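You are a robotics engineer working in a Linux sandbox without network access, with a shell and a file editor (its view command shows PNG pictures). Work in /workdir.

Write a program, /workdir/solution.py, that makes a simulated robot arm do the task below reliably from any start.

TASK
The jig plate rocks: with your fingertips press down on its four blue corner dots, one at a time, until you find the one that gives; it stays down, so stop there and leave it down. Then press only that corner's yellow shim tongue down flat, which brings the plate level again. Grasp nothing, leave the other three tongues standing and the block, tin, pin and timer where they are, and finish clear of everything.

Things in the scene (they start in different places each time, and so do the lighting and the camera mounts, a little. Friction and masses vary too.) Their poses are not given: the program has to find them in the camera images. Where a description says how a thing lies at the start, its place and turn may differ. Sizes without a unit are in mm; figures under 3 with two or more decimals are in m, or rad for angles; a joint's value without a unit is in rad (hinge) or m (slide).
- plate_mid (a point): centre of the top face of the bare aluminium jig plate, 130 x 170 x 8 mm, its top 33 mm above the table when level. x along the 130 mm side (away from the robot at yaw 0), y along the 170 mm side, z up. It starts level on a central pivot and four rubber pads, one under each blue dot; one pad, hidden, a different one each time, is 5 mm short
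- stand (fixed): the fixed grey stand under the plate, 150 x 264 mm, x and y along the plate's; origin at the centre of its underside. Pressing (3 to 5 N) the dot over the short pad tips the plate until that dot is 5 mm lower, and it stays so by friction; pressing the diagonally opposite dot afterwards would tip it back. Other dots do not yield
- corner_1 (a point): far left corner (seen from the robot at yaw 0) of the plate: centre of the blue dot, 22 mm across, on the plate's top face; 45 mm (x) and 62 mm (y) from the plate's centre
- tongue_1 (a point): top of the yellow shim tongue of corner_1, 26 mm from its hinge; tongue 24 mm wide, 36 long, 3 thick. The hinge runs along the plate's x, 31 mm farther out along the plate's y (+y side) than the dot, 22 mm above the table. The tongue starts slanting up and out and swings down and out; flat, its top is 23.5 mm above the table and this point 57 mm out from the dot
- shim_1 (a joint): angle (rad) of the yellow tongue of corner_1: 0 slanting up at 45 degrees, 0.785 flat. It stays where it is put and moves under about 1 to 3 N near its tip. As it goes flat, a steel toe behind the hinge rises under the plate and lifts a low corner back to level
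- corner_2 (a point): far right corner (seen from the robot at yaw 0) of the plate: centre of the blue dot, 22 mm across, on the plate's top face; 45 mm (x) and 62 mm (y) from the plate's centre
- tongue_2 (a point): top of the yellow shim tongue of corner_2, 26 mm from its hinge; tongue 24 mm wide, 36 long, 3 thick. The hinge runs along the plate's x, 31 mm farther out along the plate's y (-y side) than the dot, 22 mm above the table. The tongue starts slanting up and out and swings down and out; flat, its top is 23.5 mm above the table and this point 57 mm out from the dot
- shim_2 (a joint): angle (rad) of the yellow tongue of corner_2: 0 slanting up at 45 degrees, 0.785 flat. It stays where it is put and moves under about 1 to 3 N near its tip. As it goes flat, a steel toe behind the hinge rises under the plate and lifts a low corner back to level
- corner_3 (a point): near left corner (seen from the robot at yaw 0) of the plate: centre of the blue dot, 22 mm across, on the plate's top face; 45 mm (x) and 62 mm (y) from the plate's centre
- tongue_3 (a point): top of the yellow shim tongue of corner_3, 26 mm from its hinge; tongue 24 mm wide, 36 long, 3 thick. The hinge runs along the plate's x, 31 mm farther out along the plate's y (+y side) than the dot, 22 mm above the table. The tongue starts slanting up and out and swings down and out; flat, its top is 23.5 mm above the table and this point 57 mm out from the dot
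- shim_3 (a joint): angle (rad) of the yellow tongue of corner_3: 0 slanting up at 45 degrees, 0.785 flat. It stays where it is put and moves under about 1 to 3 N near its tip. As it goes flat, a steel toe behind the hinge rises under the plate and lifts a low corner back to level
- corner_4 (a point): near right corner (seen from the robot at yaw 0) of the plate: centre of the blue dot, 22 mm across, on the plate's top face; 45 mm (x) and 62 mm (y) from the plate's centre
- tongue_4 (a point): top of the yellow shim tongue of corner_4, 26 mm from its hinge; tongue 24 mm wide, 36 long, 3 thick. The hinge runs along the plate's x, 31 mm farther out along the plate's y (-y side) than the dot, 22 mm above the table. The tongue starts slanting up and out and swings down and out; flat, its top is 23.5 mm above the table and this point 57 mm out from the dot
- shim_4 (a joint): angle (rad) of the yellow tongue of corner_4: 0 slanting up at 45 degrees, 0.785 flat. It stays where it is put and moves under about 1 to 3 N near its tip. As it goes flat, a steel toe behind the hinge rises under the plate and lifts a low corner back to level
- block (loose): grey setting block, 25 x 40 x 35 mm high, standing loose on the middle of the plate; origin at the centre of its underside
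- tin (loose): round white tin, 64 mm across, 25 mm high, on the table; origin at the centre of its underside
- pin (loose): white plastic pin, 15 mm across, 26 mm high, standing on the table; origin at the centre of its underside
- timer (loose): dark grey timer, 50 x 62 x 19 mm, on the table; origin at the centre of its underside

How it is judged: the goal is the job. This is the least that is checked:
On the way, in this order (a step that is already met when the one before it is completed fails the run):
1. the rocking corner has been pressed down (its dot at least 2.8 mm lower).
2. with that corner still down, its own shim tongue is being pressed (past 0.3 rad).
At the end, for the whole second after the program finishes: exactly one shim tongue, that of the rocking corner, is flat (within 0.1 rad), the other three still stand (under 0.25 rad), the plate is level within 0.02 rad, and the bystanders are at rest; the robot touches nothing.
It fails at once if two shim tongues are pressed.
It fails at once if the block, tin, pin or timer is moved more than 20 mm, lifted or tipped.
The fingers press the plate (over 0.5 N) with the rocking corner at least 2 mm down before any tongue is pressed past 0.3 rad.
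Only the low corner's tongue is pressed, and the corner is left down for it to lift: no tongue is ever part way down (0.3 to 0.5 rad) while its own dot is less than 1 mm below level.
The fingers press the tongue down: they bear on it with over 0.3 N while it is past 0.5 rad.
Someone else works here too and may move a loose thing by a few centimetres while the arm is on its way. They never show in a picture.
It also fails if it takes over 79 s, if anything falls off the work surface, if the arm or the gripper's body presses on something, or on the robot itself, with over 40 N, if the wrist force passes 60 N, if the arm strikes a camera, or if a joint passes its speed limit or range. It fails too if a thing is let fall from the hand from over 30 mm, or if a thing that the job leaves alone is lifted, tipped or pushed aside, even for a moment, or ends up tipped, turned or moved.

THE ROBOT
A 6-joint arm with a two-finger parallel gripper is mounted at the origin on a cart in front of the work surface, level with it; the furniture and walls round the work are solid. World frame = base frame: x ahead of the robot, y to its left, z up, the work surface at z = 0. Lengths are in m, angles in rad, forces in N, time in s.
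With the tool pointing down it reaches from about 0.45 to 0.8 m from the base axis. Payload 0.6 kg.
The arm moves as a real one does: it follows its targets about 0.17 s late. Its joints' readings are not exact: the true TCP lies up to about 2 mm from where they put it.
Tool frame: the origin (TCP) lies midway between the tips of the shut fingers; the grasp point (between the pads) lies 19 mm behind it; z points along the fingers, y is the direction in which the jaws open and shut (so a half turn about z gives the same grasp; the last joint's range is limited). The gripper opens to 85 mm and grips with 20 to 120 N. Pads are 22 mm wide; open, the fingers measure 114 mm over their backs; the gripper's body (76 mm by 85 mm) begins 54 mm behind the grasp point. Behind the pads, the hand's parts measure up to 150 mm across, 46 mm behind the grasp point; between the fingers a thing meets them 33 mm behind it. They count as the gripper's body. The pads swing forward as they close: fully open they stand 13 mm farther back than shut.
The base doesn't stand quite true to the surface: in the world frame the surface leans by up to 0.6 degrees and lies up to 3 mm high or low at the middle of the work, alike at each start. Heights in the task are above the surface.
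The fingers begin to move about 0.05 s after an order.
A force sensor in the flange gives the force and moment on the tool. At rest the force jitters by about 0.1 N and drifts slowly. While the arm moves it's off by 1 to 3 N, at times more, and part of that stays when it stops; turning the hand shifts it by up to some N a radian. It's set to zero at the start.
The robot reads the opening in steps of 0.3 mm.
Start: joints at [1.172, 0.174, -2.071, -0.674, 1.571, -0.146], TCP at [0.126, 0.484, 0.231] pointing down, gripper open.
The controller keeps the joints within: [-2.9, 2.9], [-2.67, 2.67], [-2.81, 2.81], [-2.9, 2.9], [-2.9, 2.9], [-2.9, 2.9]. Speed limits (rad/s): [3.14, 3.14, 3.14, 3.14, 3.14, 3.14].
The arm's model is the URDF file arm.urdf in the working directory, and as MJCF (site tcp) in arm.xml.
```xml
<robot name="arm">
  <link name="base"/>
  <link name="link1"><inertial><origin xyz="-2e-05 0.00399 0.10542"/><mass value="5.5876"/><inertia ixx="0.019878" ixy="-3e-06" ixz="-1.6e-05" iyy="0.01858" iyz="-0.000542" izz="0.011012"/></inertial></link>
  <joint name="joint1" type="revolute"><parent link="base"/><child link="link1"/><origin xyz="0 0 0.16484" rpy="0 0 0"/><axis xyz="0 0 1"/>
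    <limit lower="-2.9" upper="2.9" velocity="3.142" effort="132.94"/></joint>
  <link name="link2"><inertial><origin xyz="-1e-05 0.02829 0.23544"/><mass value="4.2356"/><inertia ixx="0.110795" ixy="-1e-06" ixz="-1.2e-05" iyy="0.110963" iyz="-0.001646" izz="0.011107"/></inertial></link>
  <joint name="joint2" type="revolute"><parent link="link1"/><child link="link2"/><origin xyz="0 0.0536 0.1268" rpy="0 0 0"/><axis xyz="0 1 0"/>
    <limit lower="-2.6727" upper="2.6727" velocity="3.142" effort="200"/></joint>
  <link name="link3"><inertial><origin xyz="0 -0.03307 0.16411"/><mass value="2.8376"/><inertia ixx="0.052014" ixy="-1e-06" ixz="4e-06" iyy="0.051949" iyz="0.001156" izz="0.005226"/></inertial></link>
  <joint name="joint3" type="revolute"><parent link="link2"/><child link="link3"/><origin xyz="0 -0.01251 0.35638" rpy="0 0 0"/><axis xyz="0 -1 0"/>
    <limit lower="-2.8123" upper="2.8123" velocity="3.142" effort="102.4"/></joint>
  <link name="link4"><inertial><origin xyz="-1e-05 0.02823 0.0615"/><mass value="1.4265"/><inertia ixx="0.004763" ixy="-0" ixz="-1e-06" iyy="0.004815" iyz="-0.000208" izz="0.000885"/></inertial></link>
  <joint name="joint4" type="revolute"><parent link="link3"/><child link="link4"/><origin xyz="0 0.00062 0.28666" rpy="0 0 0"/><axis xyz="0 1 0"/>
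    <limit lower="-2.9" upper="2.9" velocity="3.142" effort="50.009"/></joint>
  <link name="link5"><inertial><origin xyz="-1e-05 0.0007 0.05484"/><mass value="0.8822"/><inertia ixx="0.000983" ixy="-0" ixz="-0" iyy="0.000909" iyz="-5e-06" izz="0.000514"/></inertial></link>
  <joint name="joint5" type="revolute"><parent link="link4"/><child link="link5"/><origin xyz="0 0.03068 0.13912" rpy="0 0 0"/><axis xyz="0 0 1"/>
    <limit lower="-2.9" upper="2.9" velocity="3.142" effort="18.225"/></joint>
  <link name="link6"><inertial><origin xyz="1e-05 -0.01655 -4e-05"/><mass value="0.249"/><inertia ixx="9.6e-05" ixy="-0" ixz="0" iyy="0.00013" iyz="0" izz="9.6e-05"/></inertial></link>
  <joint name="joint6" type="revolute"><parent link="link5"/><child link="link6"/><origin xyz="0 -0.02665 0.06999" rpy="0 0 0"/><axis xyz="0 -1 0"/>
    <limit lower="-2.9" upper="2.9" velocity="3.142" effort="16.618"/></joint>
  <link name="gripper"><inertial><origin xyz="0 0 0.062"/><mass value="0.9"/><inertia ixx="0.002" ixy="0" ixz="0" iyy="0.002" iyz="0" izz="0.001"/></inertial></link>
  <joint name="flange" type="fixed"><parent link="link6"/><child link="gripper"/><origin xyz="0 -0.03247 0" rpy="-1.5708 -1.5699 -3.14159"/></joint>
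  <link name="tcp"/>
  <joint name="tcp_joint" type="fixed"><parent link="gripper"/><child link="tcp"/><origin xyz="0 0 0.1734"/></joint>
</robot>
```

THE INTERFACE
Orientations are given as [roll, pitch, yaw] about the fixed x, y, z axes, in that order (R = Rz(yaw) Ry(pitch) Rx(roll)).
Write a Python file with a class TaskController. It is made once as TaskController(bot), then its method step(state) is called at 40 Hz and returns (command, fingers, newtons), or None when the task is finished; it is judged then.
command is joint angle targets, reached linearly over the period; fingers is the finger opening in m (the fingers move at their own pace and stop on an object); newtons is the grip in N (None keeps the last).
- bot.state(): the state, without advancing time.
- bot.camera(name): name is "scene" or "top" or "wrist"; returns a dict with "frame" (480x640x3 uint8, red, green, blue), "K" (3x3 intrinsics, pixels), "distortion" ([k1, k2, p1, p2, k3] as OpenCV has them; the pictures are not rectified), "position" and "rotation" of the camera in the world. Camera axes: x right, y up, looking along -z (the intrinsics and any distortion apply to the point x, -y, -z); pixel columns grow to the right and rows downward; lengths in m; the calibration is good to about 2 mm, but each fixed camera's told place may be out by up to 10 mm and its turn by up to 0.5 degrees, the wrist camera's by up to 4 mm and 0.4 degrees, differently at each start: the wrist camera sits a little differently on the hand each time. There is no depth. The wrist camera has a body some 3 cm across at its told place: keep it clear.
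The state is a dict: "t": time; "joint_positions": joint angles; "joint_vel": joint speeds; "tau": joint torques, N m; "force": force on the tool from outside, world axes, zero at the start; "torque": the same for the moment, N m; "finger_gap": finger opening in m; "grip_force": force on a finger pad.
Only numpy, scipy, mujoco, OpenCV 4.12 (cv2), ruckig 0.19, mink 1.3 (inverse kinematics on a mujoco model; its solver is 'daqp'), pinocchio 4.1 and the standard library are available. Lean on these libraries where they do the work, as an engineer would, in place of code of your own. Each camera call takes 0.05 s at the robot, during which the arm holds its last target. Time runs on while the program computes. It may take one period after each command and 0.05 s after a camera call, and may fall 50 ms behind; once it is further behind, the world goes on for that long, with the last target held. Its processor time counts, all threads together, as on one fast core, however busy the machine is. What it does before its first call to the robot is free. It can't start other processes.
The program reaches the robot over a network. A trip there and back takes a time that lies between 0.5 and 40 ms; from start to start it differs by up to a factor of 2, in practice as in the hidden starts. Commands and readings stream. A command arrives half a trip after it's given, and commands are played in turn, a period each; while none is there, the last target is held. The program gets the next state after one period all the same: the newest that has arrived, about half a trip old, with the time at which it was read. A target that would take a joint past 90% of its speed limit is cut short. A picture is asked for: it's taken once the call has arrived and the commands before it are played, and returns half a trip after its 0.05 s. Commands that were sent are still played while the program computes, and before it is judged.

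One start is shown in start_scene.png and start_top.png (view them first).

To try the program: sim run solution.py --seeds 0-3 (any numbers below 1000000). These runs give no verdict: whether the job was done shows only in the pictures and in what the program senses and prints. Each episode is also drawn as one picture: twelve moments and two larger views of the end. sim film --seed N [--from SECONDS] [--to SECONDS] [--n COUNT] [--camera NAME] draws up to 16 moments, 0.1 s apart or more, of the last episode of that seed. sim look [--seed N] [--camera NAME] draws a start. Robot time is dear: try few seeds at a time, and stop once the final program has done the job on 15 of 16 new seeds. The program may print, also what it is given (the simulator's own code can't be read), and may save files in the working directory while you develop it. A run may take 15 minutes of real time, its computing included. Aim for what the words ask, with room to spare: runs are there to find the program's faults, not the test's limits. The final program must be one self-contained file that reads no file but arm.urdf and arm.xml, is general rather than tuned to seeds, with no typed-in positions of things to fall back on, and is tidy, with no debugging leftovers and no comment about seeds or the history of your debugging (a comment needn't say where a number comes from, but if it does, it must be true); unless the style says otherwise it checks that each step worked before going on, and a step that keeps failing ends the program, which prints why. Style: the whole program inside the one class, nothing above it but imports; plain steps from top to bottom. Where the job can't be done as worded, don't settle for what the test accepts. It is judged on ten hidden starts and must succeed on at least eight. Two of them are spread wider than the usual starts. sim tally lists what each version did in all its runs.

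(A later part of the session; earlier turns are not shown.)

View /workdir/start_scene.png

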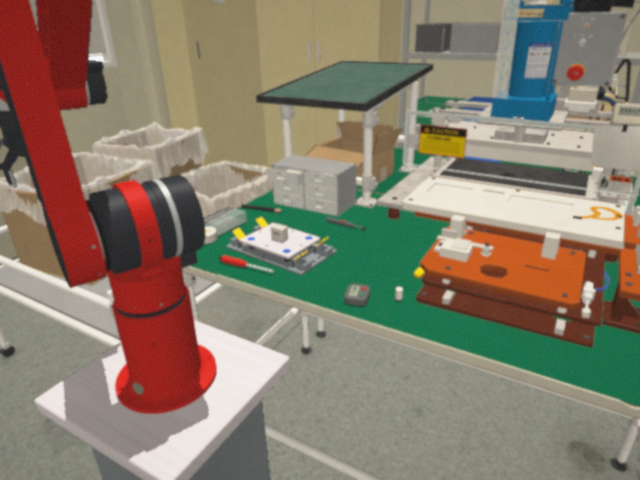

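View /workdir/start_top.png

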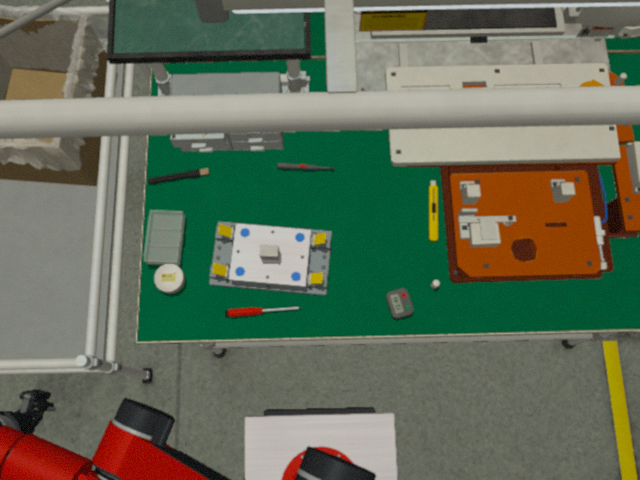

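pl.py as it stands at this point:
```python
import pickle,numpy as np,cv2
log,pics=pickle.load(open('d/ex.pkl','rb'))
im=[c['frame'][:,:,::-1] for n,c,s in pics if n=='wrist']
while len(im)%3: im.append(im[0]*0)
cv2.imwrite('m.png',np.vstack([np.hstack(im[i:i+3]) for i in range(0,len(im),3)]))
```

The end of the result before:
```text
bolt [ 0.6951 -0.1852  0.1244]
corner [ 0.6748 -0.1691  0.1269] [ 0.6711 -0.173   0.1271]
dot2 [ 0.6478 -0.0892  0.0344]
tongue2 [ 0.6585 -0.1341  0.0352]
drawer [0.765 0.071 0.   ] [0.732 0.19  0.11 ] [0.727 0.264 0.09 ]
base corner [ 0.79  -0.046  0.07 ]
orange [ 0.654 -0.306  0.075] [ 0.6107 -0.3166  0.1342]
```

```bash
cd /workdir; cat > solution.py <<'E'
import itertools

import cv2
import mink
import mujoco
import numpy as np
import ruckig
from scipy.spatial.transform import Rotation


class TaskController:
    """Finds the rocking corner of the jig plate by touch and levels it with its shim tongue.

    The job is the generator do_job(), which yields one joint target per control period.
    Lengths are in m, angles in rad, forces in N. Corners are indexed 0..3 and printed 1..4.
    """

    PERIOD = 0.025
    GRIP = 40.0
    TRIES = 3

    # The jig, in the frame of the plate's top face.
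    PLATE_TOP = 0.033
    DOTS = np.array([[0.045, 0.062, 0], [0.045, -0.062, 0], [-0.045, 0.062, 0], [-0.045, -0.062, 0]])
    DOT_AREA = np.pi * 0.011 ** 2
    HINGE_FROM_DOT = 0.031
    HINGE_BELOW_PLATE = 0.011
    TONGUE_RADIUS = 0.026
    TONGUE_HALF_THICKNESS = 0.0015

    # The hand.
    PAD_HALF_WIDTH = 0.011
    LOOK_HEIGHT = 0.19
    LOOK_SETBACK = 0.04         # keeps the fingers from hiding the plate from the wrist camera
    TRAVEL_HEIGHT = 0.105       # passes over the block
    TONGUE_LEAN = np.radians(30)

    # Pressing.
    TOUCH_FORCE = 1.5
    FIRM_FORCE = 9.0
    SEARCH_DEPTH = 0.010        # how far above and below its nominal height a dot is sought
    GIVE_TRAVEL = 0.002
    SHORT_PAD = 0.005

    class StepFailed(Exception):
        """A step of the job did not work."""

    def __init__(self, bot):
        model = mujoco.MjModel.from_xml_path("arm.xml")
        self.arm = mink.Configuration(model)
        self.arm_limits = [mink.ConfigurationLimit(model)]
        self.tcp_task = mink.FrameTask("tcp", "site", position_cost=1.0, orientation_cost=1.0)
        self.bot = bot
        self.state = bot.state()
        self.target = np.array(self.state["joint_positions"])
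        self.centre = None      # of the plate's top face
        self.yaw = None
        self.job = self.do_job()

    def step(self, state):
        self.state = state
        try:
            self.target = next(self.job)
        except StopIteration:
            return None
        except self.StepFailed as reason:
            print(f"Stopped: {reason}")
            return None
        return self.target, 0.0, self.GRIP

    # ---------------------------------------------------------------- the job

    def do_job(self):
        # 1. Find the plate roughly, from the top camera.
        dots = yield from self.see_dots("top", needed=3)
        self.centre, self.yaw = self.plate_pose(dots)

        # 2. Find it closely. The wrist camera's mounting error cancels between opposite views.
        poses = []
        for turn in (np.pi / 2, -np.pi / 2):
            yield from self.go_to_look(turn)
            dots = yield from self.see_dots("wrist", needed=3)
            poses.append(self.plate_pose(dots))
        self.centre = np.mean([centre for centre, _ in poses], axis=0)
        self.yaw = np.mean([yaw for _, yaw in poses])
        level_heights = yield from self.see_dot_heights()

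        # 3. Press the dots one at a time until one gives and is seen to stay down.
        for corner in (0, 2, 3, 1) * 2:
            touch_z, travel = yield from self.press_dot(corner)
            print(f"Corner {corner + 1} moved {travel * 1e3:.1f} mm under the fingers.")
            if travel > self.GIVE_TRAVEL:
                drops = level_heights - (yield from self.see_dot_heights())
                print(f"It is seen {drops[corner] * 1e3:.1f} mm low.")
                if drops[corner] > self.SHORT_PAD / 2:
                    break
        else:
            raise self.StepFailed("no corner gave and stayed down in two rounds of the dots")

        # 4. Press that corner's tongue flat, rise clear and see that the plate is level.
        for _ in range(self.TRIES):
            gap = yield from self.press_tongue(corner, touch_z)
            drops = level_heights - (yield from self.see_dot_heights())
            print(f"Tongue {corner + 1} stopped {gap * 1e3:.1f} mm above its flat height; "
                  f"the corner is seen {drops[corner] * 1e3:.1f} mm low.")
            if abs(gap) < 0.002 and abs(drops[corner]) < 0.0015:
                print("Done: the tongue is flat and the plate is level.")
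                return
        raise self.StepFailed("the tongue did not go flat with the plate level")

    # --------------------------------------------------------------- pressing

    def press_dot(self, corner):
        """Presses a dot firmly; returns the height of first touch and the travel after it."""
        dot = self.to_world(self.DOTS[corner])
        # With the jaws across the plate's diagonal the hand's narrow side faces the block.
        hand = self.hand_rotation(np.arctan(self.DOTS[corner, 1] / self.DOTS[corner, 0]))
        above = np.r_[dot[:2], self.TRAVEL_HEIGHT]
        yield from self.move_to(above, hand)

        def path(depth):
            return dot + [0, 0, self.SEARCH_DEPTH - depth]

        heights, forces = yield from self.press_along(
            path, hand, length=2 * self.SEARCH_DEPTH + self.SHORT_PAD,
            speed=lambda depth, force: 0.004 if force < self.TOUCH_FORCE else 0.002)
        yield from self.move_to(above, hand)

        if forces.max() < self.FIRM_FORCE:
            raise self.StepFailed(f"the fingers met nothing firm at dot {corner + 1}")
        touch_z = heights[np.flatnonzero(forces < self.TOUCH_FORCE)[-1]]
        return touch_z, touch_z - heights[-1]

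    def press_tongue(self, corner, level_z):
        """Swings a tongue down to its stop; returns how far above its flat height it ended.

        The hand leans in over the plate, so its body stays clear of whatever stands around the
        jig. The fingertips' lower edge follows the tongue's arc, so it need not slide on it.
        """
        side = np.sign(self.DOTS[corner, 1])
        up = np.array([0.0, 0.0, 1.0])
        out = Rotation.from_euler("z", self.yaw).apply([0, side, 0])
        hinge = self.to_world(self.DOTS[corner]) + self.HINGE_FROM_DOT * out
        hinge[2] = level_z - self.HINGE_BELOW_PLATE
        hand = self.hand_rotation(side * np.pi / 2, self.TONGUE_LEAN)
        edge_to_tcp = self.PAD_HALF_WIDTH * hand.apply([1, 0, 0])
        start_slant = np.radians(70)
        flat_at = start_slant * self.TONGUE_RADIUS

        def path(arc):
            slant = start_slant - arc / self.TONGUE_RADIUS
            along = np.cos(slant) * out + np.sin(slant) * up
            normal = np.cos(slant) * up - np.sin(slant) * out
            return hinge + self.TONGUE_RADIUS * along + self.TONGUE_HALF_THICKNESS * normal + edge_to_tcp

        above = path(0) + (self.TRAVEL_HEIGHT - path(0)[2]) * (up - np.tan(self.TONGUE_LEAN) * out)
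        yield from self.move_to(above, hand)
        heights, _ = yield from self.press_along(
            path, hand, length=flat_at + 0.004,
            speed=lambda arc, force: 0.010 if arc < flat_at - 0.005 else 0.002)
        yield from self.move_to(above, hand)
        return heights[-1] - path(flat_at)[2]

    def press_along(self, path, hand, length, speed):
        """Follows path(distance) until the upward force is firm; returns TCP heights and forces."""
        yield from self.move_to(path(0), hand)
        yield from self.hold(0.4)
        unloaded = []
        for _ in range(10):
            yield self.target
            unloaded.append(self.state["force"][2])

        heights, forces = [self.tcp_position()[2]], [0.0]
        distance, periods_stopped = 0.0, 0
        while periods_stopped < 12:
            force = np.mean(forces[-2:])
            if force < self.FIRM_FORCE and distance < length:
                distance += speed(distance, force) * self.PERIOD
                periods_stopped = 0
            else:
                periods_stopped += 1
            yield self.joints_for(path(distance), hand)
            heights.append(self.tcp_position()[2])
            forces.append(self.state["force"][2] - np.mean(unloaded))
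        return np.array(heights), np.array(forces)

    # ----------------------------------------------------------------- seeing

    def go_to_look(self, turn):
        """Brings the wrist camera to rest over the plate, the hand turned from the plate's x."""
        hand = self.hand_rotation(turn)
        position = self.centre - self.LOOK_SETBACK * hand.apply([1, 0, 0])
        yield from self.move_to(np.r_[position[:2], self.LOOK_HEIGHT], hand)
        yield from self.hold(0.6)

    def see_dot_heights(self):
        """Heights of the four dots over the plate's centre, always taken from the same view."""
        yield from self.go_to_look(0.0)
        dots = yield from self.see_dots("wrist", needed=4)
        rays = np.array([dots[corner] for corner in range(4)]) - self.camera_position
        # Solved in an ideal camera that looks straight down, starting from a level plate.
        down = Rotation.from_euler("x", np.pi)
        rays = down.apply(rays)
        _, turn, _ = cv2.solvePnP(
            self.DOTS, rays[:, :2] / rays[:, 2:], np.eye(3), None,
            (down * Rotation.from_euler("z", self.yaw)).as_rotvec(),
            down.apply(self.centre - self.camera_position), useExtrinsicGuess=True)
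        return (down * Rotation.from_rotvec(turn.ravel())).apply(self.DOTS)[:, 2]

    def see_dots(self, camera, needed):
        """Returns {corner: world point} for the plate's dots that the camera shows."""
        for _ in range(self.TRIES):
            picture = self.bot.camera(camera)
            self.camera_position = np.array(picture["position"])
            dots = self.match_dots(self.blue_discs(picture))
            if len(dots) >= needed:
                return dots
            yield from self.hold(0.3)
        raise self.StepFailed(f"the {camera} camera shows only {len(dots)} of the plate's dots")

    def blue_discs(self, picture):
        """Centres of the dot-sized blue patches, laid on the plane of the plate's top."""
        red, green, blue = cv2.split(picture["frame"].astype(np.float32))
        # Ratios of the colours are much the same in light and in shadow.
        mask = (blue > 1.5 * red + 5) & (blue > 1.15 * green + 5)
        outlines, _ = cv2.findContours(mask.astype(np.uint8), cv2.RETR_EXTERNAL, cv2.CHAIN_APPROX_NONE)
        centres = []
        for outline in outlines:
            if len(outline) < 12:
                continue
            flat = cv2.undistortPoints(outline.astype(float), picture["K"], picture["distortion"])[:, 0]
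            rays = Rotation.from_euler("xyz", picture["rotation"]).apply(
                np.c_[flat[:, 0], -flat[:, 1], -np.ones(len(flat))])
            points = picture["position"] + rays * (self.PLATE_TOP - picture["position"][2]) / rays[:, 2:]
            moments = cv2.moments(points[:, :2].astype(np.float32))
            if 0.5 < moments["m00"] / self.DOT_AREA < 1.4:
                centres.append([moments["m10"] / moments["m00"], moments["m01"] / moments["m00"], self.PLATE_TOP])
        return np.array(centres)

    def match_dots(self, discs):
        """Picks and numbers the discs that lie as the plate's dots do."""
        best = {}
        for left, right in itertools.permutations(discs, 2):
            across = left - right
            if across[1] <= 0 or abs(np.linalg.norm(across) - 2 * self.DOTS[0, 1]) > 0.008:
                continue
            pattern = Rotation.from_euler("z", np.arctan2(-across[0], across[1])).apply(self.DOTS)
            for left_corner in (0, 2):
                expected = pattern - pattern[left_corner] + left
                misses = np.linalg.norm(expected[:, None] - discs, axis=2)
                found = {corner: discs[miss.argmin()] for corner, miss in enumerate(misses) if miss.min() < 0.010}
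                if len(found) > len(best):
                    best = found
        return best

    def plate_pose(self, dots):
        """The centre and yaw that best fit the numbered dots."""
        seen, model = np.array(list(dots.values())), self.DOTS[list(dots)]
        turn, _ = Rotation.align_vectors(seen - seen.mean(axis=0), model - model.mean(axis=0))
        return seen.mean(axis=0) - turn.apply(model.mean(axis=0)), turn.as_euler("xyz")[2]

    # ----------------------------------------------------------------- moving

    def to_world(self, plate_point):
        return self.centre + Rotation.from_euler("z", self.yaw).apply(plate_point)

    def hand_rotation(self, turn, lean=0.0):
        """The hand pointing down, turned from the plate's x and leaning away from its camera."""
        return Rotation.from_euler("xyz", [np.pi, -lean, self.yaw + turn])

    def tcp_position(self):
        self.arm.update(self.state["joint_positions"])
        return self.arm.get_transform_frame_to_world("tcp", "site").translation()

    def joints_for(self, position, hand):
        """Inverse kinematics, begun with the first and last joints already facing the goal."""
        guess = self.target.copy()
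        guess[0] = np.arctan2(position[1], position[0])
        guess[5] = np.clip(guess[0] - hand.as_euler("xyz")[2], -2.8, 2.8)
        self.arm.update(guess)
        self.tcp_task.set_target(
            mink.SE3.from_rotation_and_translation(mink.SO3.from_matrix(hand.as_matrix()), position))
        for _ in range(30):
            change = mink.solve_ik(self.arm, [self.tcp_task], 1.0, "daqp", damping=1e-6, limits=self.arm_limits)
            self.arm.integrate_inplace(change, 1.0)
            if np.linalg.norm(self.tcp_task.compute_error(self.arm)) < 1e-5:
                return self.arm.q.copy()
        raise self.StepFailed(f"the arm cannot reach {np.round(position, 3)}")

    def move_to(self, position, hand):
        """Moves smoothly along a straight line in joint space and waits for the arm to arrive."""
        plan = ruckig.InputParameter(6)
        plan.current_position = self.target.tolist()
        plan.target_position = self.joints_for(position, hand).tolist()
        plan.max_velocity = [1.0, 0.8, 0.8, 1.0, 1.0, 1.8]
        plan.max_acceleration = [2.0, 1.5, 1.5, 3.0, 3.0, 5.0]
        plan.max_jerk = [10.0, 10.0, 10.0, 20.0, 20.0, 30.0]
        plan.synchronization = ruckig.Synchronization.Phase
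        trajectory = ruckig.Trajectory(6)
        ruckig.Ruckig(6).calculate(plan, trajectory)
        for t in np.arange(self.PERIOD, trajectory.duration + self.PERIOD, self.PERIOD):
            yield np.array(trajectory.at_time(min(t, trajectory.duration))[0])
        for _ in range(40):
            if np.linalg.norm(self.tcp_position() - position) < 0.003:
                return
            yield self.target
        raise self.StepFailed(f"the hand did not arrive at {np.round(position, 3)}")

    def hold(self, seconds):
        for _ in range(round(seconds / self.PERIOD)):
            yield self.target
E
cat > mkdev.sh <<'E'
cp solution.py dev.py; cat >> dev.py <<'F'

import pickle
Base=TaskController
class Rec:
    def __init__(s,bot): s.b=bot;s.pics=[]
    def state(s): return s.b.state()
    def camera(s,n):
        c=s.b.camera(n);s.pics.append((n,c,None));return c
class TaskController(Base):
    def __init__(s,bot):
        s.presses=[];s.log=[];super().__init__(Rec(bot))
    def press_along(s,*a,**k):
        t=s.state['t'];r=yield from super().press_along(*a,**k)
        s.presses.append(r);print('   press t %.1f-%.1f z_end %.1f peak %.1f'%(t,s.state['t'],r[0][-1]*1e3,r[1].max()))
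        s.bot.camera('wrist');return r
    def see_dot_heights(s):
        h=yield from super().see_dot_heights();print('   h',(h*1e3).round(2));return h
    def step(s,st):
        r=super().step(st);s.log.append(np.r_[st['t'],st['joint_positions'],st['force']])
        if r is None:
            n='d/run_%d_%d.pkl'%(s.centre[0]*1e3,s.centre[1]*1e3);print(n,round(s.yaw,2))
            pickle.dump((s.presses,s.bot.pics,np.array(s.log)),open(n,'wb'))
        return r
F
E
cat > off.py <<'E'
import pickle,glob,numpy as np
from solution import TaskController as T
t=T.__new__(T)
for f in sorted(glob.glob('d/top_*')):
    cam,sc,c,yaw=pickle.load(open(f,'rb'));D=t.blue_discs(cam);d=t.match_dots(D);p=t.plate_pose(d);print(len(D),len(d),((p[0]-c)*1e3).round(1),round(p[1]-yaw,3))
log,pics=pickle.load(open('d/bed.pkl','rb'))
for n,c,_ in pics:
    D=t.blue_discs(c);d=t.match_dots(D);print(len(D),len(d),t.plate_pose(d) if len(d)>2 else '')
E
python off.py; sh mkdev.sh; sim run dev.py --seeds 1
```

```text
5 4 [-0.5  0.3  0. ] 0.002
5 4 [ 0.2 -0.   0. ] 0.003
5 4 [-0.2  0.1  0. ] 0.0
5 4 [ 0.6 -0.3  0. ] 0.003
5 4 [-0.1  0.1  0. ] 0.004
5 4 [-0.   0.1  0. ] 0.001
5 4 [-0.2 -0.3  0. ] 0.001
5 4 [0.1 0.1 0. ] 0.001
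5 4 [ 0.2 -0.2  0. ] 0.0
5 4 [0.5 0.2 0. ] 0.004
5 4 [-0.8 -0.   0. ] 0.001
5 4 [-0.3  0.1  0. ] -0.003
5 4 [-0.3  0.3  0. ] 0.001
4 4 [0.1 0.2 0. ] 0.002
5 4 [-0.  -0.1  0. ] 0.002
5 4 [-0.3 -0.1  0. ] 0.0
5 4 [0.2 0.1 0. ] 0.0
5 4 [-0.2  0.   0. ] -0.001
5 4 [-0.4  0.4  0. ] 0.001
5 4 [0.2 0.  0. ] -0.0
5 4 [0.  0.3 0. ] -0.005
5 4 [-0.6  0.   0. ] 0.0
5 4 [-0.6  0.1  0. ] 0.0
5 4 [-0.2  0.1  0. ] -0.001
4 4 (array([ 0.58957142, -0.03967375,  0.033     ]), np.float64(0.22857937771583492))
4 4 (array([ 0.58972982, -0.03823075,  0.033     ]), np.float64(0.22155710917702337))
4 4 (array([ 0.58938174, -0.03695935,  0.033     ]), np.float64(0.2254062871890191))
4 4 (array([ 0.59035533, -0.03771963,  0.033     ]), np.float64(0.22313020259591798))
3 3 (array([ 0.5901734 , -0.03914137,  0.033     ]), np.float64(0.22363685559587124))
1 0 
seed 1: ran (60.95 s)
  peaks (forces smoothed over 0.04 s; joint_speed as a share of its limit): {'wrist_N': 13.89, 'joint_speed': 0.57}
  printed:
       h [-0.26 -0.68  0.68  0.26]
       press t 9.1-16.0 z_end 28.3 peak 11.3
    Corner 1 moved 4.3 mm under the fingers.
       h [-5.03 -0.55  0.55  5.03]
    It is seen 4.8 mm low.
       press t 20.4-29.1 z_end 26.6 peak 10.6
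       h [-0.96 -0.61  0.61  0.96]
    Tongue 1 stopped -2.0 mm above its flat height; the corner is seen 0.7 mm low.
       press t 33.9-42.6 z_end 26.6 peak 10.9
       h [-0.86 -0.58  0.58  0.86]
    Tongue 1 stopped -2.0 mm above its flat height; the corner is seen 0.6 mm low.
       press t 47.4-56.3 z_end 26.6 peak 10.2
       h [-0.76 -0.62  0.62  0.76]
    Tongue 1 stopped -2.0 mm above its flat height; the corner is seen 0.5 mm low.
    Done: the tongue is flat and the plate is level.
    d/run_515_141.pkl -0.11
seed 1 drawn, picture: /workdir/pics/film_28_1.png
1 run
```

```bash
cd /workdir; cat > pl.py <<'E'
import pickle,numpy as np,cv2,sys
pr,pics,log=pickle.load(open(sys.argv[1],'rb'))
im=[c['frame'][:,:,::-1] for n,c,s in pics if n=='wrist'][2:8]
while len(im)%3: im.append(im[0]*0)
cv2.imwrite('m.png',np.vstack([np.hstack(im[i:i+3]) for i in range(0,len(im),3)]))
h,f=pr[int(sys.argv[2])]
print(' '.join('%.1f:%.1f'%(a*1e3,b) for a,b in zip(h[::4],f[::4])))
E
python pl.py d/run_515_141.pkl 1; sim film --seed 1 --from 20 --to 30 --n 12
```

View /workdir/m.png

```text
52.2:0.0 52.1:-0.1 51.9:-0.2 51.6:0.1 51.3:-0.0 50.9:0.4 50.4:0.4 50.0:0.1 49.5:-0.1 49.0:-0.2 48.4:-0.1 47.8:-0.3 47.2:-0.2 46.6:0.6 45.9:0.2 45.1:0.2 44.4:0.3 43.7:-0.1 42.9:0.3 42.1:0.1 41.3:0.0 40.5:0.1 39.6:0.8 38.7:0.6 37.8:0.3 36.9:0.2 36.0:0.3 35.1:0.9 34.2:1.2 33.6:1.4 33.3:1.0 33.1:1.6 32.8:1.4 32.6:1.7 32.4:1.6 32.2:1.3 32.0:1.6 31.8:1.5 31.6:1.4 31.4:1.6 31.2:1.9 31.0:1.9 30.8:1.5 30.6:1.6 30.4:1.6 30.2:1.5 30.0:1.8 29.8:2.3 29.6:2.1 29.4:2.0 29.2:1.9 29.0:1.9 28.8:2.2 28.6:1.8 28.4:1.9 28.2:1.8 28.0:1.9 27.8:2.3 27.6:2.5 27.4:2.4 27.2:2.4 27.0:2.5 27.0:3.4 26.9:4.5 26.8:5.6 26.8:6.7 26.7:7.7 26.7:8.4 26.6:9.4 26.6:10.2 26.6:10.4 26.6:10.6
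picture: /workdir/pics/part_0_1.png
```

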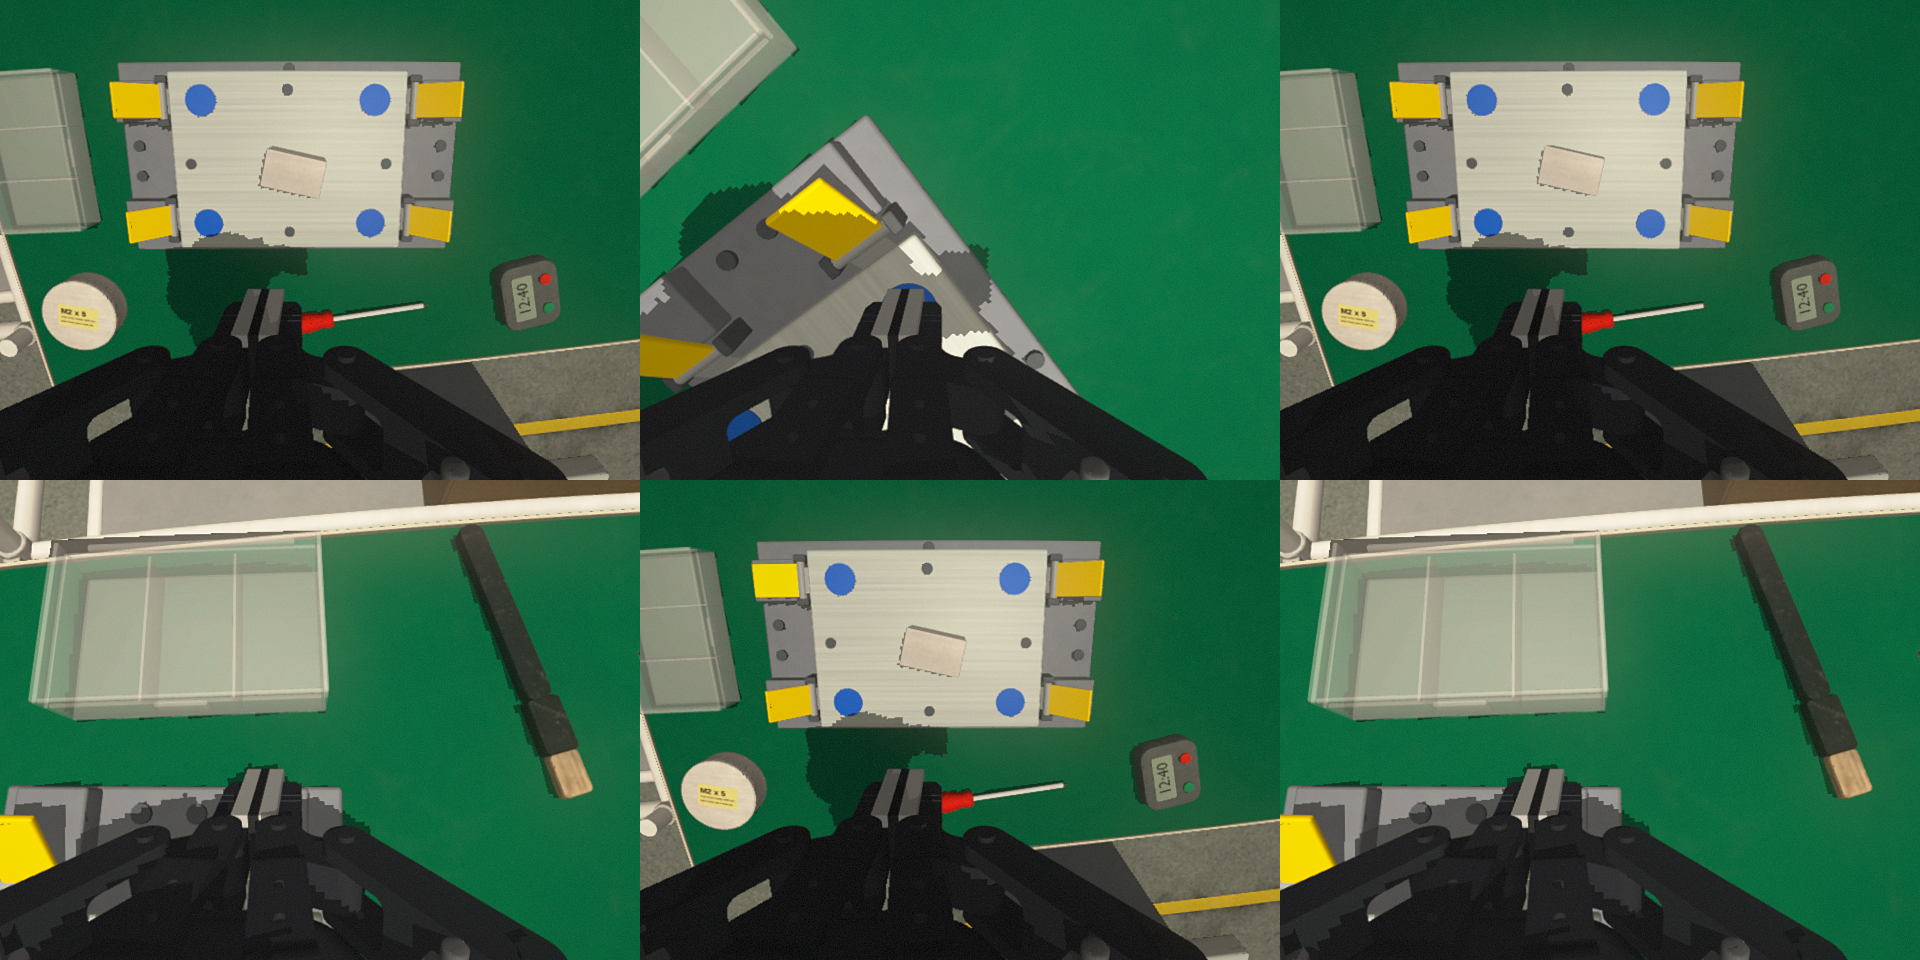

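```bash
cd /workdir; python - <<'E'
s=open('solution.py').read()
def R(a,b):
    global s
    assert s.count(a)==1,a
    s=s.replace(a,b)
R('''    SEARCH_DEPTH = 0.010        # how far above and below its nominal height a dot is sought
    GIVE_TRAVEL = 0.002
    SHORT_PAD = 0.005
''','''    GIVE_TRAVEL = 0.002
    FLAT_TOLERANCE = 0.005      # on the height of the tongue's stop, as the arm reads it
    LEVEL_TOLERANCE = 0.0015    # on a dot's height: 0.02 rad of tilt
''')
R('''    HINGE_FROM_DOT''' + ''' = 0.031
''','''    SHORT_PAD = 0.005
    HINGE_FROM_DOT = 0.031
''')
R('''        for corner in (0, 2, 3, 1) * 2:
            touch_z, travel = yield from self.press_dot(corner)
''','''        touch_z, doubt = self.PLATE_TOP, 0.010
        for corner in (0, 2, 3, 1) * 2:
            touch_z, travel = yield from self.press_dot(corner, touch_z, doubt)
            doubt = 0.006
''')
R('''            gap = yield from self.press_tongue(corner, touch_z)
''','''            miss, force = yield from self.press_tongue(corner, touch_z)
''')
R('''            print(f"Tongue {corner + 1} stopped {gap * 1e3:.1f} mm above its flat height; "
                  f"the corner is seen {drops[corner] * 1e3:.1f} mm low.")
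            if abs(gap) < 0.002 and abs(drops[corner]) < 0.0015:
''','''            print(f"Tongue {corner + 1} stopped {miss * 1e3:+.1f} mm from its flat height under {force:.1f} N; "
                  f"the corner is seen {drops[corner] * 1e3:.1f} mm low.")
            flat = force >= self.FIRM_FORCE and abs(miss) < self.FLAT_TOLERANCE
            if flat and abs(drops[corner]) < self.LEVEL_TOLERANCE:
''')
R('''    def press_dot(self, corner):
        """Presses a dot firmly; returns the height of first touch and the travel after it."""
''','''    def press_dot(self, corner, expected_z, doubt):
        """Presses a dot that lies within doubt of expected_z; returns touch height and travel after it."""
''')
R("return dot + [0, 0, self.SEARCH_DEPTH - depth]","return np.r_[dot[:2], expected_z + doubt - depth]")
R("2 * self.SEARCH_DEPTH + self.SHORT_PAD","2 * doubt + self.SHORT_PAD")
R("returns how far above its flat height it ended.","returns the height over nominal flat and the force.")
R("heights, _ = yield","heights, forces = yield")
R("flat_at + 0.004","flat_at + self.FLAT_TOLERANCE + 0.002")
R("flat_at - 0.005","flat_at - 0.003")
R("return heights[-1] - path(flat_at)[2]","return heights[-1] - path(flat_at)[2], forces.max()")
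open('solution.py','w').write(s)
E
sh mkdev.sh; cp dev.py dev2.py; cat >> dev2.py <<'E'
    def do_job(s):
        dots = yield from s.see_dots("top", needed=3)
        s.centre, s.yaw = s.plate_pose(dots);P=[]
        for turn in (np.pi / 2, -np.pi / 2):
            yield from s.go_to_look(turn)
            P.append(s.plate_pose((yield from s.see_dots("wrist", needed=3))))
        s.centre=(P[0][0]+P[1][0])/2;s.yaw=(P[0][1]+P[1][1])/2
        yield from s.see_dot_heights()
        z,tr=yield from s.press_dot(1,.033,.01);print(z,tr)
        print((yield from s.press_tongue(1,z)))
        yield from s.see_dot_heights()
E
sim run dev2.py --seeds 3
```

```text
seed 3: ran (31.62 s)
  peaks (forces smoothed over 0.04 s; joint_speed as a share of its limit): {'wrist_N': 11.79, 'joint_speed': 0.57}
  printed:
       h [ 0.27 -0.84  0.84 -0.27]
       press t 9.4-16.7 z_end 26.5 peak 11.1
    0.030817955772068528 0.004302492481263631
       press t 18.7-27.0 z_end 24.0 peak 10.4
    (np.float64(-0.002790046978335993), np.float64(10.390203779359883))
       h [ 0.25 -1.48  1.48 -0.25]
    d/run_589_-39.pkl 0.22
seed 3 drawn, picture: /workdir/pics/film_29_3.png
1 run
```

```bash
cd /workdir; python pl.py d/run_589_-39.pkl 1; sim film --seed 3 --from 17 --to 28 --n 6 --camera scene
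```

View /workdir/m.png

View /workdir/pics/film_29_3.png

```text
50.4:0.0 50.3:-0.2 50.2:-0.6 49.8:-0.5 49.4:-0.2 49.1:-0.4 48.6:-0.3 48.2:-0.5 47.7:-0.4 47.2:-0.2 46.6:-0.5 46.0:-0.1 45.4:-0.3 44.7:-0.7 44.1:0.6 43.4:0.4 42.6:0.4 41.8:0.4 41.0:0.2 40.2:-0.2 39.4:0.4 38.6:0.7 37.8:0.6 36.9:0.9 36.0:0.6 35.1:0.9 34.2:0.7 33.3:1.0 32.4:1.4 31.5:1.5 30.6:2.2 30.0:1.5 29.7:1.7 29.4:1.6 29.2:1.5 29.0:1.5 28.8:1.6 28.6:2.0 28.4:2.2 28.2:2.2 27.9:1.9 27.7:2.1 27.5:2.2 27.3:2.4 27.0:2.1 26.8:2.1 26.6:2.3 26.4:2.0 26.2:1.8 26.0:2.2 25.8:2.6 25.6:2.0 25.4:2.2 25.2:2.5 25.0:2.2 24.8:2.4 24.6:2.8 24.4:3.0 24.4:3.0 24.3:3.8 24.3:5.0 24.2:5.7 24.2:6.6 24.1:7.2 24.1:8.2 24.1:9.0 24.0:9.6 24.0:10.0 24.0:10.1
picture: /workdir/pics/part_1_3.png
```

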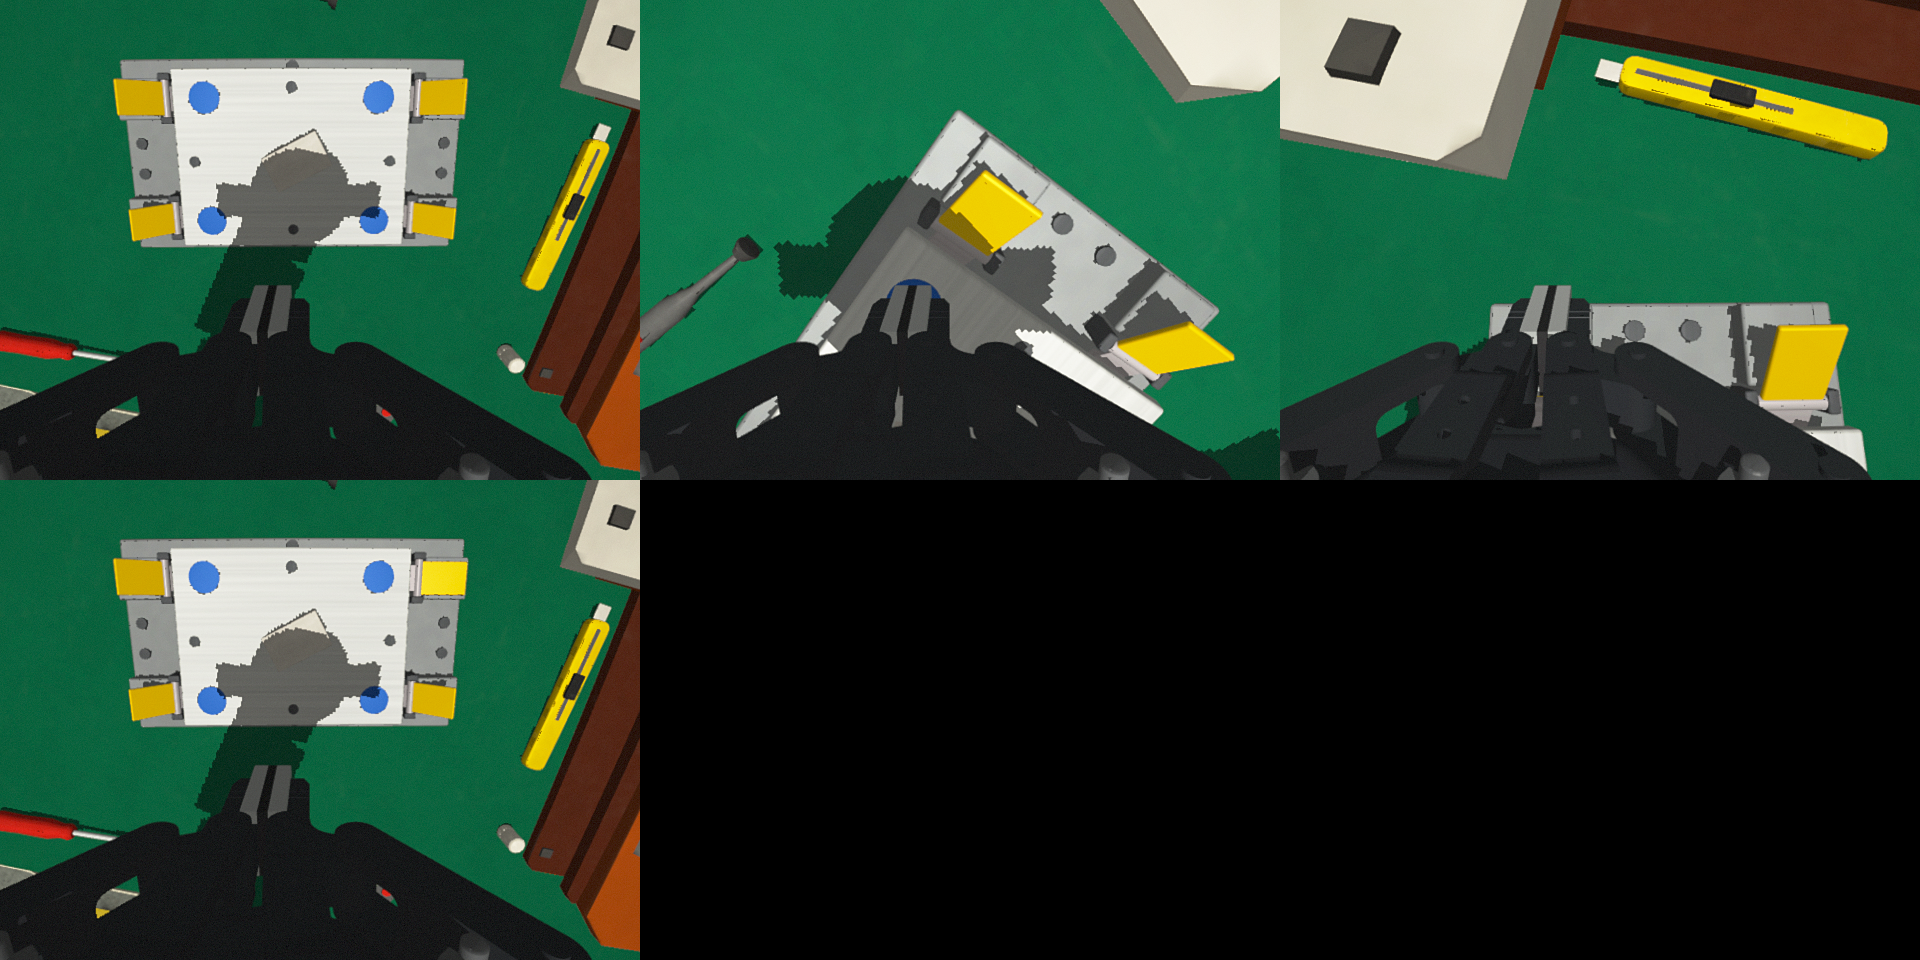

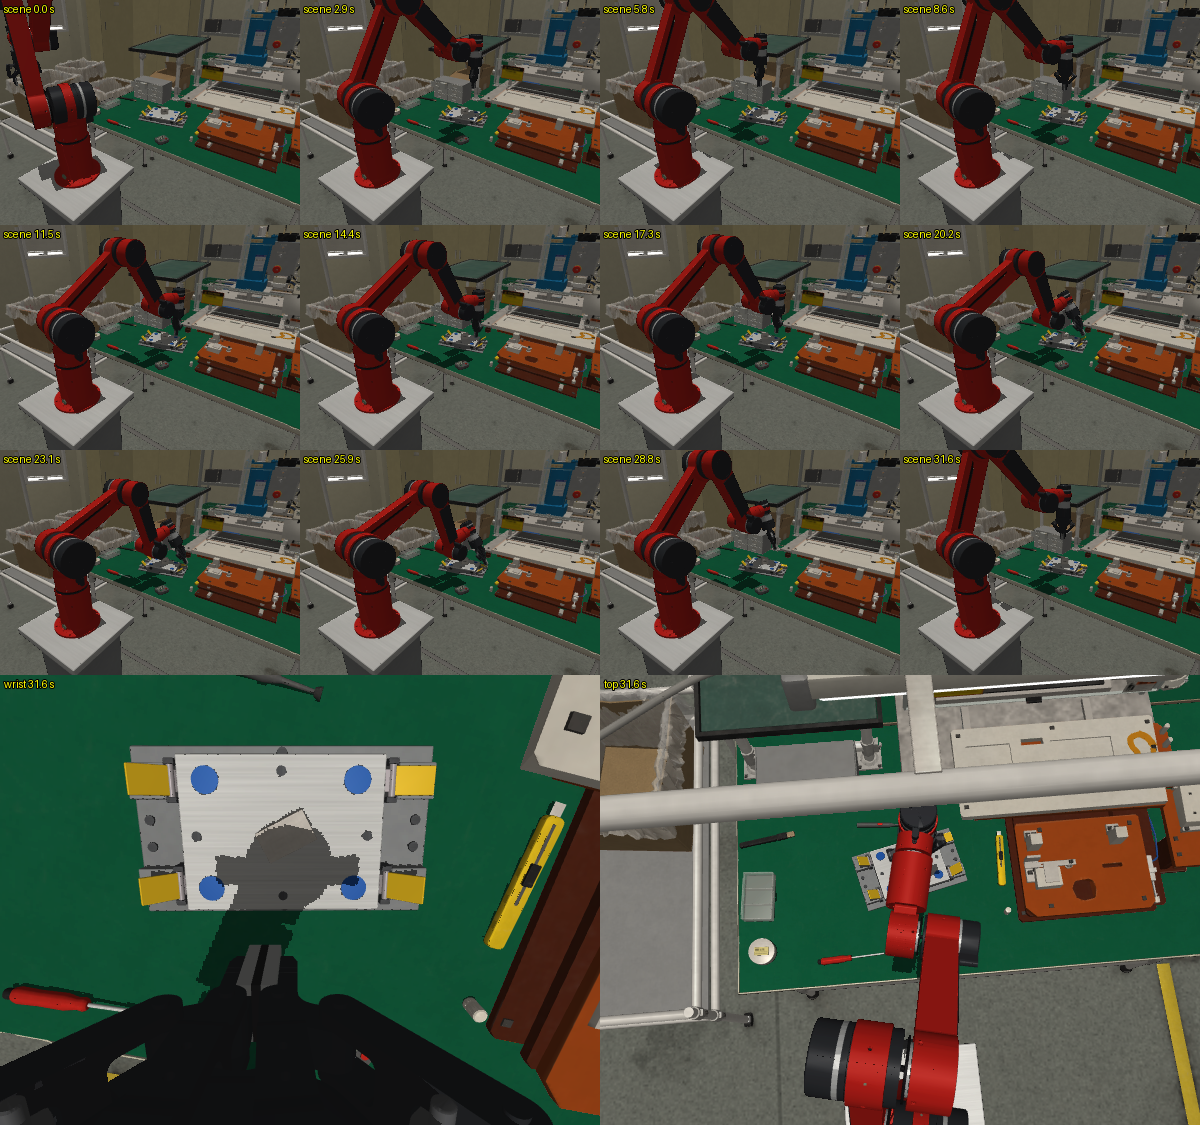

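```bash
cd /workdir; cat > kin.py <<'E'
import numpy as np,itertools
from solution import TaskController as T
class B:
    def state(s): return {'joint_positions':np.array([1.172,.174,-2.071,-.674,1.571,-.146]),'force':np.zeros(3)}
rows=[]
for x,y,yaw in itertools.product((.43,.465,.63),(-.1,.03,.19),(-.8,-.45,0,.45)):
    t=T(B());t.centre=np.array([x,y,.033]);t.yaw=yaw;Q=[]
    def mv(p,h):
        t.target=t.joints_for(p,h);Q.append(t.target);return;yield
    def pa(path,hand,length,speed):
        for d in (0,length): yield from mv(path(d),hand)
        return np.array([.03,.03]),np.array([0,10.])
    t.move_to=mv;t.press_along=pa
    try:
        for a in (np.pi/2,-np.pi/2,0): list(t.go_to_look(a))
        for c in range(4): list(t.press_dot(c,.033,.01));list(t.go_to_look(0));list(t.press_tongue(c,.033));list(t.go_to_look(0))
    except T.StepFailed as e: print('FAIL',e)
    P=[]
    for q in Q: t.arm.update(q);P.append(t.arm.data.body('link4').xpos.copy())
    P=np.array(P);r=np.hypot(P[:,0],P[:,1]);i=r.argmin();j=P[:,2].argmin()
    print(x,y,yaw,'qmax',np.abs(Q).max(0).round(2),'rmin %.3f z %.3f | zmin %.3f at'%(r[i],P[i,2],P[j,2]),P[j,:2].round(2))
E
python kin.py
```

```text
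0.43 -0.1 -0.8 qmax [0.56 1.18 2.7  2.29 2.07 2.17] rmin 0.160 z 0.276 | zmin 0.170 at [ 0.21 -0.02]
0.43 -0.1 -0.45 qmax [0.55 1.04 2.64 2.07 2.09 1.75] rmin 0.176 z 0.276 | zmin 0.212 at [ 0.19 -0.03]
0.43 -0.1 0 qmax [0.57 1.2  2.65 2.33 2.06 2.15] rmin 0.176 z 0.276 | zmin 0.171 at [ 0.19 -0.05]
0.43 -0.1 0.45 qmax [0.56 1.28 2.71 2.45 1.94 2.61] rmin 0.157 z 0.276 | zmin 0.135 at [ 0.21 -0.07]
0.43 0.03 -0.8 qmax [0.28 1.26 2.76 2.42 2.01 2.48] rmin 0.144 z 0.251 | zmin 0.144 at [0.21 0.04]
0.43 0.03 -0.45 qmax [0.27 1.19 2.73 2.32 2.08 2.11] rmin 0.152 z 0.276 | zmin 0.176 at [0.19 0.04]
0.43 0.03 0 qmax [0.27 1.1  2.65 2.2  2.09 1.81] rmin 0.175 z 0.206 | zmin 0.206 at [0.17 0.02]
0.43 0.03 0.45 qmax [0.28 1.26 2.71 2.45 2.03 2.33] rmin 0.158 z 0.276 | zmin 0.156 at [0.19 0.01]
0.43 0.19 -0.8 qmax [0.4  1.24 2.61 2.29 1.87 2.8 ] rmin 0.186 z 0.276 | zmin 0.126 at [0.24 0.14]
0.43 0.19 -0.45 qmax [0.42 1.21 2.62 2.25 2.   2.48] rmin 0.183 z 0.276 | zmin 0.144 at [0.22 0.13]
0.43 0.19 0 qmax [0.42 1.09 2.58 2.08 2.09 1.99] rmin 0.195 z 0.276 | zmin 0.187 at [0.2  0.11]
0.43 0.19 0.45 qmax [0.4  1.07 2.51 2.06 2.09 1.91] rmin 0.215 z 0.292 | zmin 0.195 at [0.2  0.09]
0.465 -0.1 -0.8 qmax [0.52 1.14 2.58 2.14 2.06 2.19] rmin 0.194 z 0.276 | zmin 0.167 at [ 0.24 -0.03]
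0.465 -0.1 -0.45 qmax [0.5  1.   2.53 1.92 2.09 1.78] rmin 0.209 z 0.338 | zmin 0.209 at [ 0.22 -0.03]
0.465 -0.1 0 qmax [0.53 1.13 2.52 2.15 2.07 2.11] rmin 0.211 z 0.338 | zmin 0.175 at [ 0.22 -0.06]
0.465 -0.1 0.45 qmax [0.52 1.23 2.59 2.29 1.95 2.58] rmin 0.192 z 0.276 | zmin 0.137 at [ 0.25 -0.07]
0.465 0.03 -0.8 qmax [0.26 1.21 2.64 2.26 2.   2.47] rmin 0.179 z 0.276 | zmin 0.144 at [0.25 0.04]
0.465 0.03 -0.45 qmax [0.25 1.13 2.61 2.15 2.08 2.1 ] rmin 0.187 z 0.276 | zmin 0.175 at [0.23 0.04]
0.465 0.03 0 qmax [0.25 1.02 2.52 2.   2.09 1.79] rmin 0.210 z 0.208 | zmin 0.208 at [0.21 0.01]
0.465 0.03 0.45 qmax [0.26 1.19 2.59 2.27 2.03 2.31] rmin 0.192 z 0.276 | zmin 0.157 at [0.23 0.  ]
0.465 0.19 -0.8 qmax [0.37 1.23 2.5  2.16 1.88 2.78] rmin 0.217 z 0.338 | zmin 0.126 at [0.28 0.14]
0.465 0.19 -0.45 qmax [0.39 1.18 2.51 2.11 2.   2.45] rmin 0.215 z 0.338 | zmin 0.145 at [0.26 0.13]
0.465 0.19 0 qmax [0.39 1.04 2.46 1.93 2.09 1.96] rmin 0.228 z 0.338 | zmin 0.189 at [0.23 0.11]
0.465 0.19 0.45 qmax [0.37 1.03 2.4  1.93 2.09 1.92] rmin 0.246 z 0.289 | zmin 0.194 at [0.23 0.09]
0.63 -0.1 -0.8 qmax [0.39 1.22 2.   1.6  2.04 2.26] rmin 0.354 z 0.338 | zmin 0.160 at [ 0.41 -0.05]
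0.63 -0.1 -0.45 qmax [0.37 1.13 1.95 1.41 2.09 1.86] rmin 0.367 z 0.338 | zmin 0.198 at [ 0.39 -0.05]
0.63 -0.1 0 qmax [0.39 1.15 1.92 1.49 2.08 1.97] rmin 0.375 z 0.338 | zmin 0.187 at [ 0.38 -0.08]
0.63 -0.1 0.45 qmax [0.39 1.26 2.   1.68 1.98 2.46] rmin 0.355 z 0.338 | zmin 0.144 at [ 0.4 -0.1]
0.63 0.03 -0.8 qmax [0.19 1.25 2.04 1.68 1.98 2.47] rmin 0.343 z 0.338 | zmin 0.144 at [0.41 0.04]
0.63 0.03 -0.45 qmax [0.18 1.17 2.01 1.55 2.07 2.1 ] rmin 0.351 z 0.338 | zmin 0.175 at [0.39 0.03]
0.63 0.03 0 qmax [0.18 1.08 1.92 1.36 2.09 1.73] rmin 0.374 z 0.212 | zmin 0.212 at [0.37 0.01]
0.63 0.03 0.45 qmax [0.19 1.21 2.   1.64 2.03 2.25] rmin 0.355 z 0.338 | zmin 0.161 at [ 0.39 -0.01]
0.63 0.19 -0.8 qmax [0.29 1.32 1.94 1.63 1.89 2.7 ] rmin 0.371 z 0.338 | zmin 0.130 at [0.43 0.15]
0.63 0.19 -0.45 qmax [0.3  1.27 1.93 1.56 2.01 2.36] rmin 0.372 z 0.338 | zmin 0.151 at [0.41 0.14]
0.63 0.19 0 qmax [0.29 1.16 1.87 1.35 2.09 1.86] rmin 0.388 z 0.338 | zmin 0.198 at [0.39 0.13]
0.63 0.19 0.45 qmax [0.29 1.18 1.84 1.42 2.08 1.96] rmin 0.395 z 0.338 | zmin 0.188 at [0.4 0.1]
```

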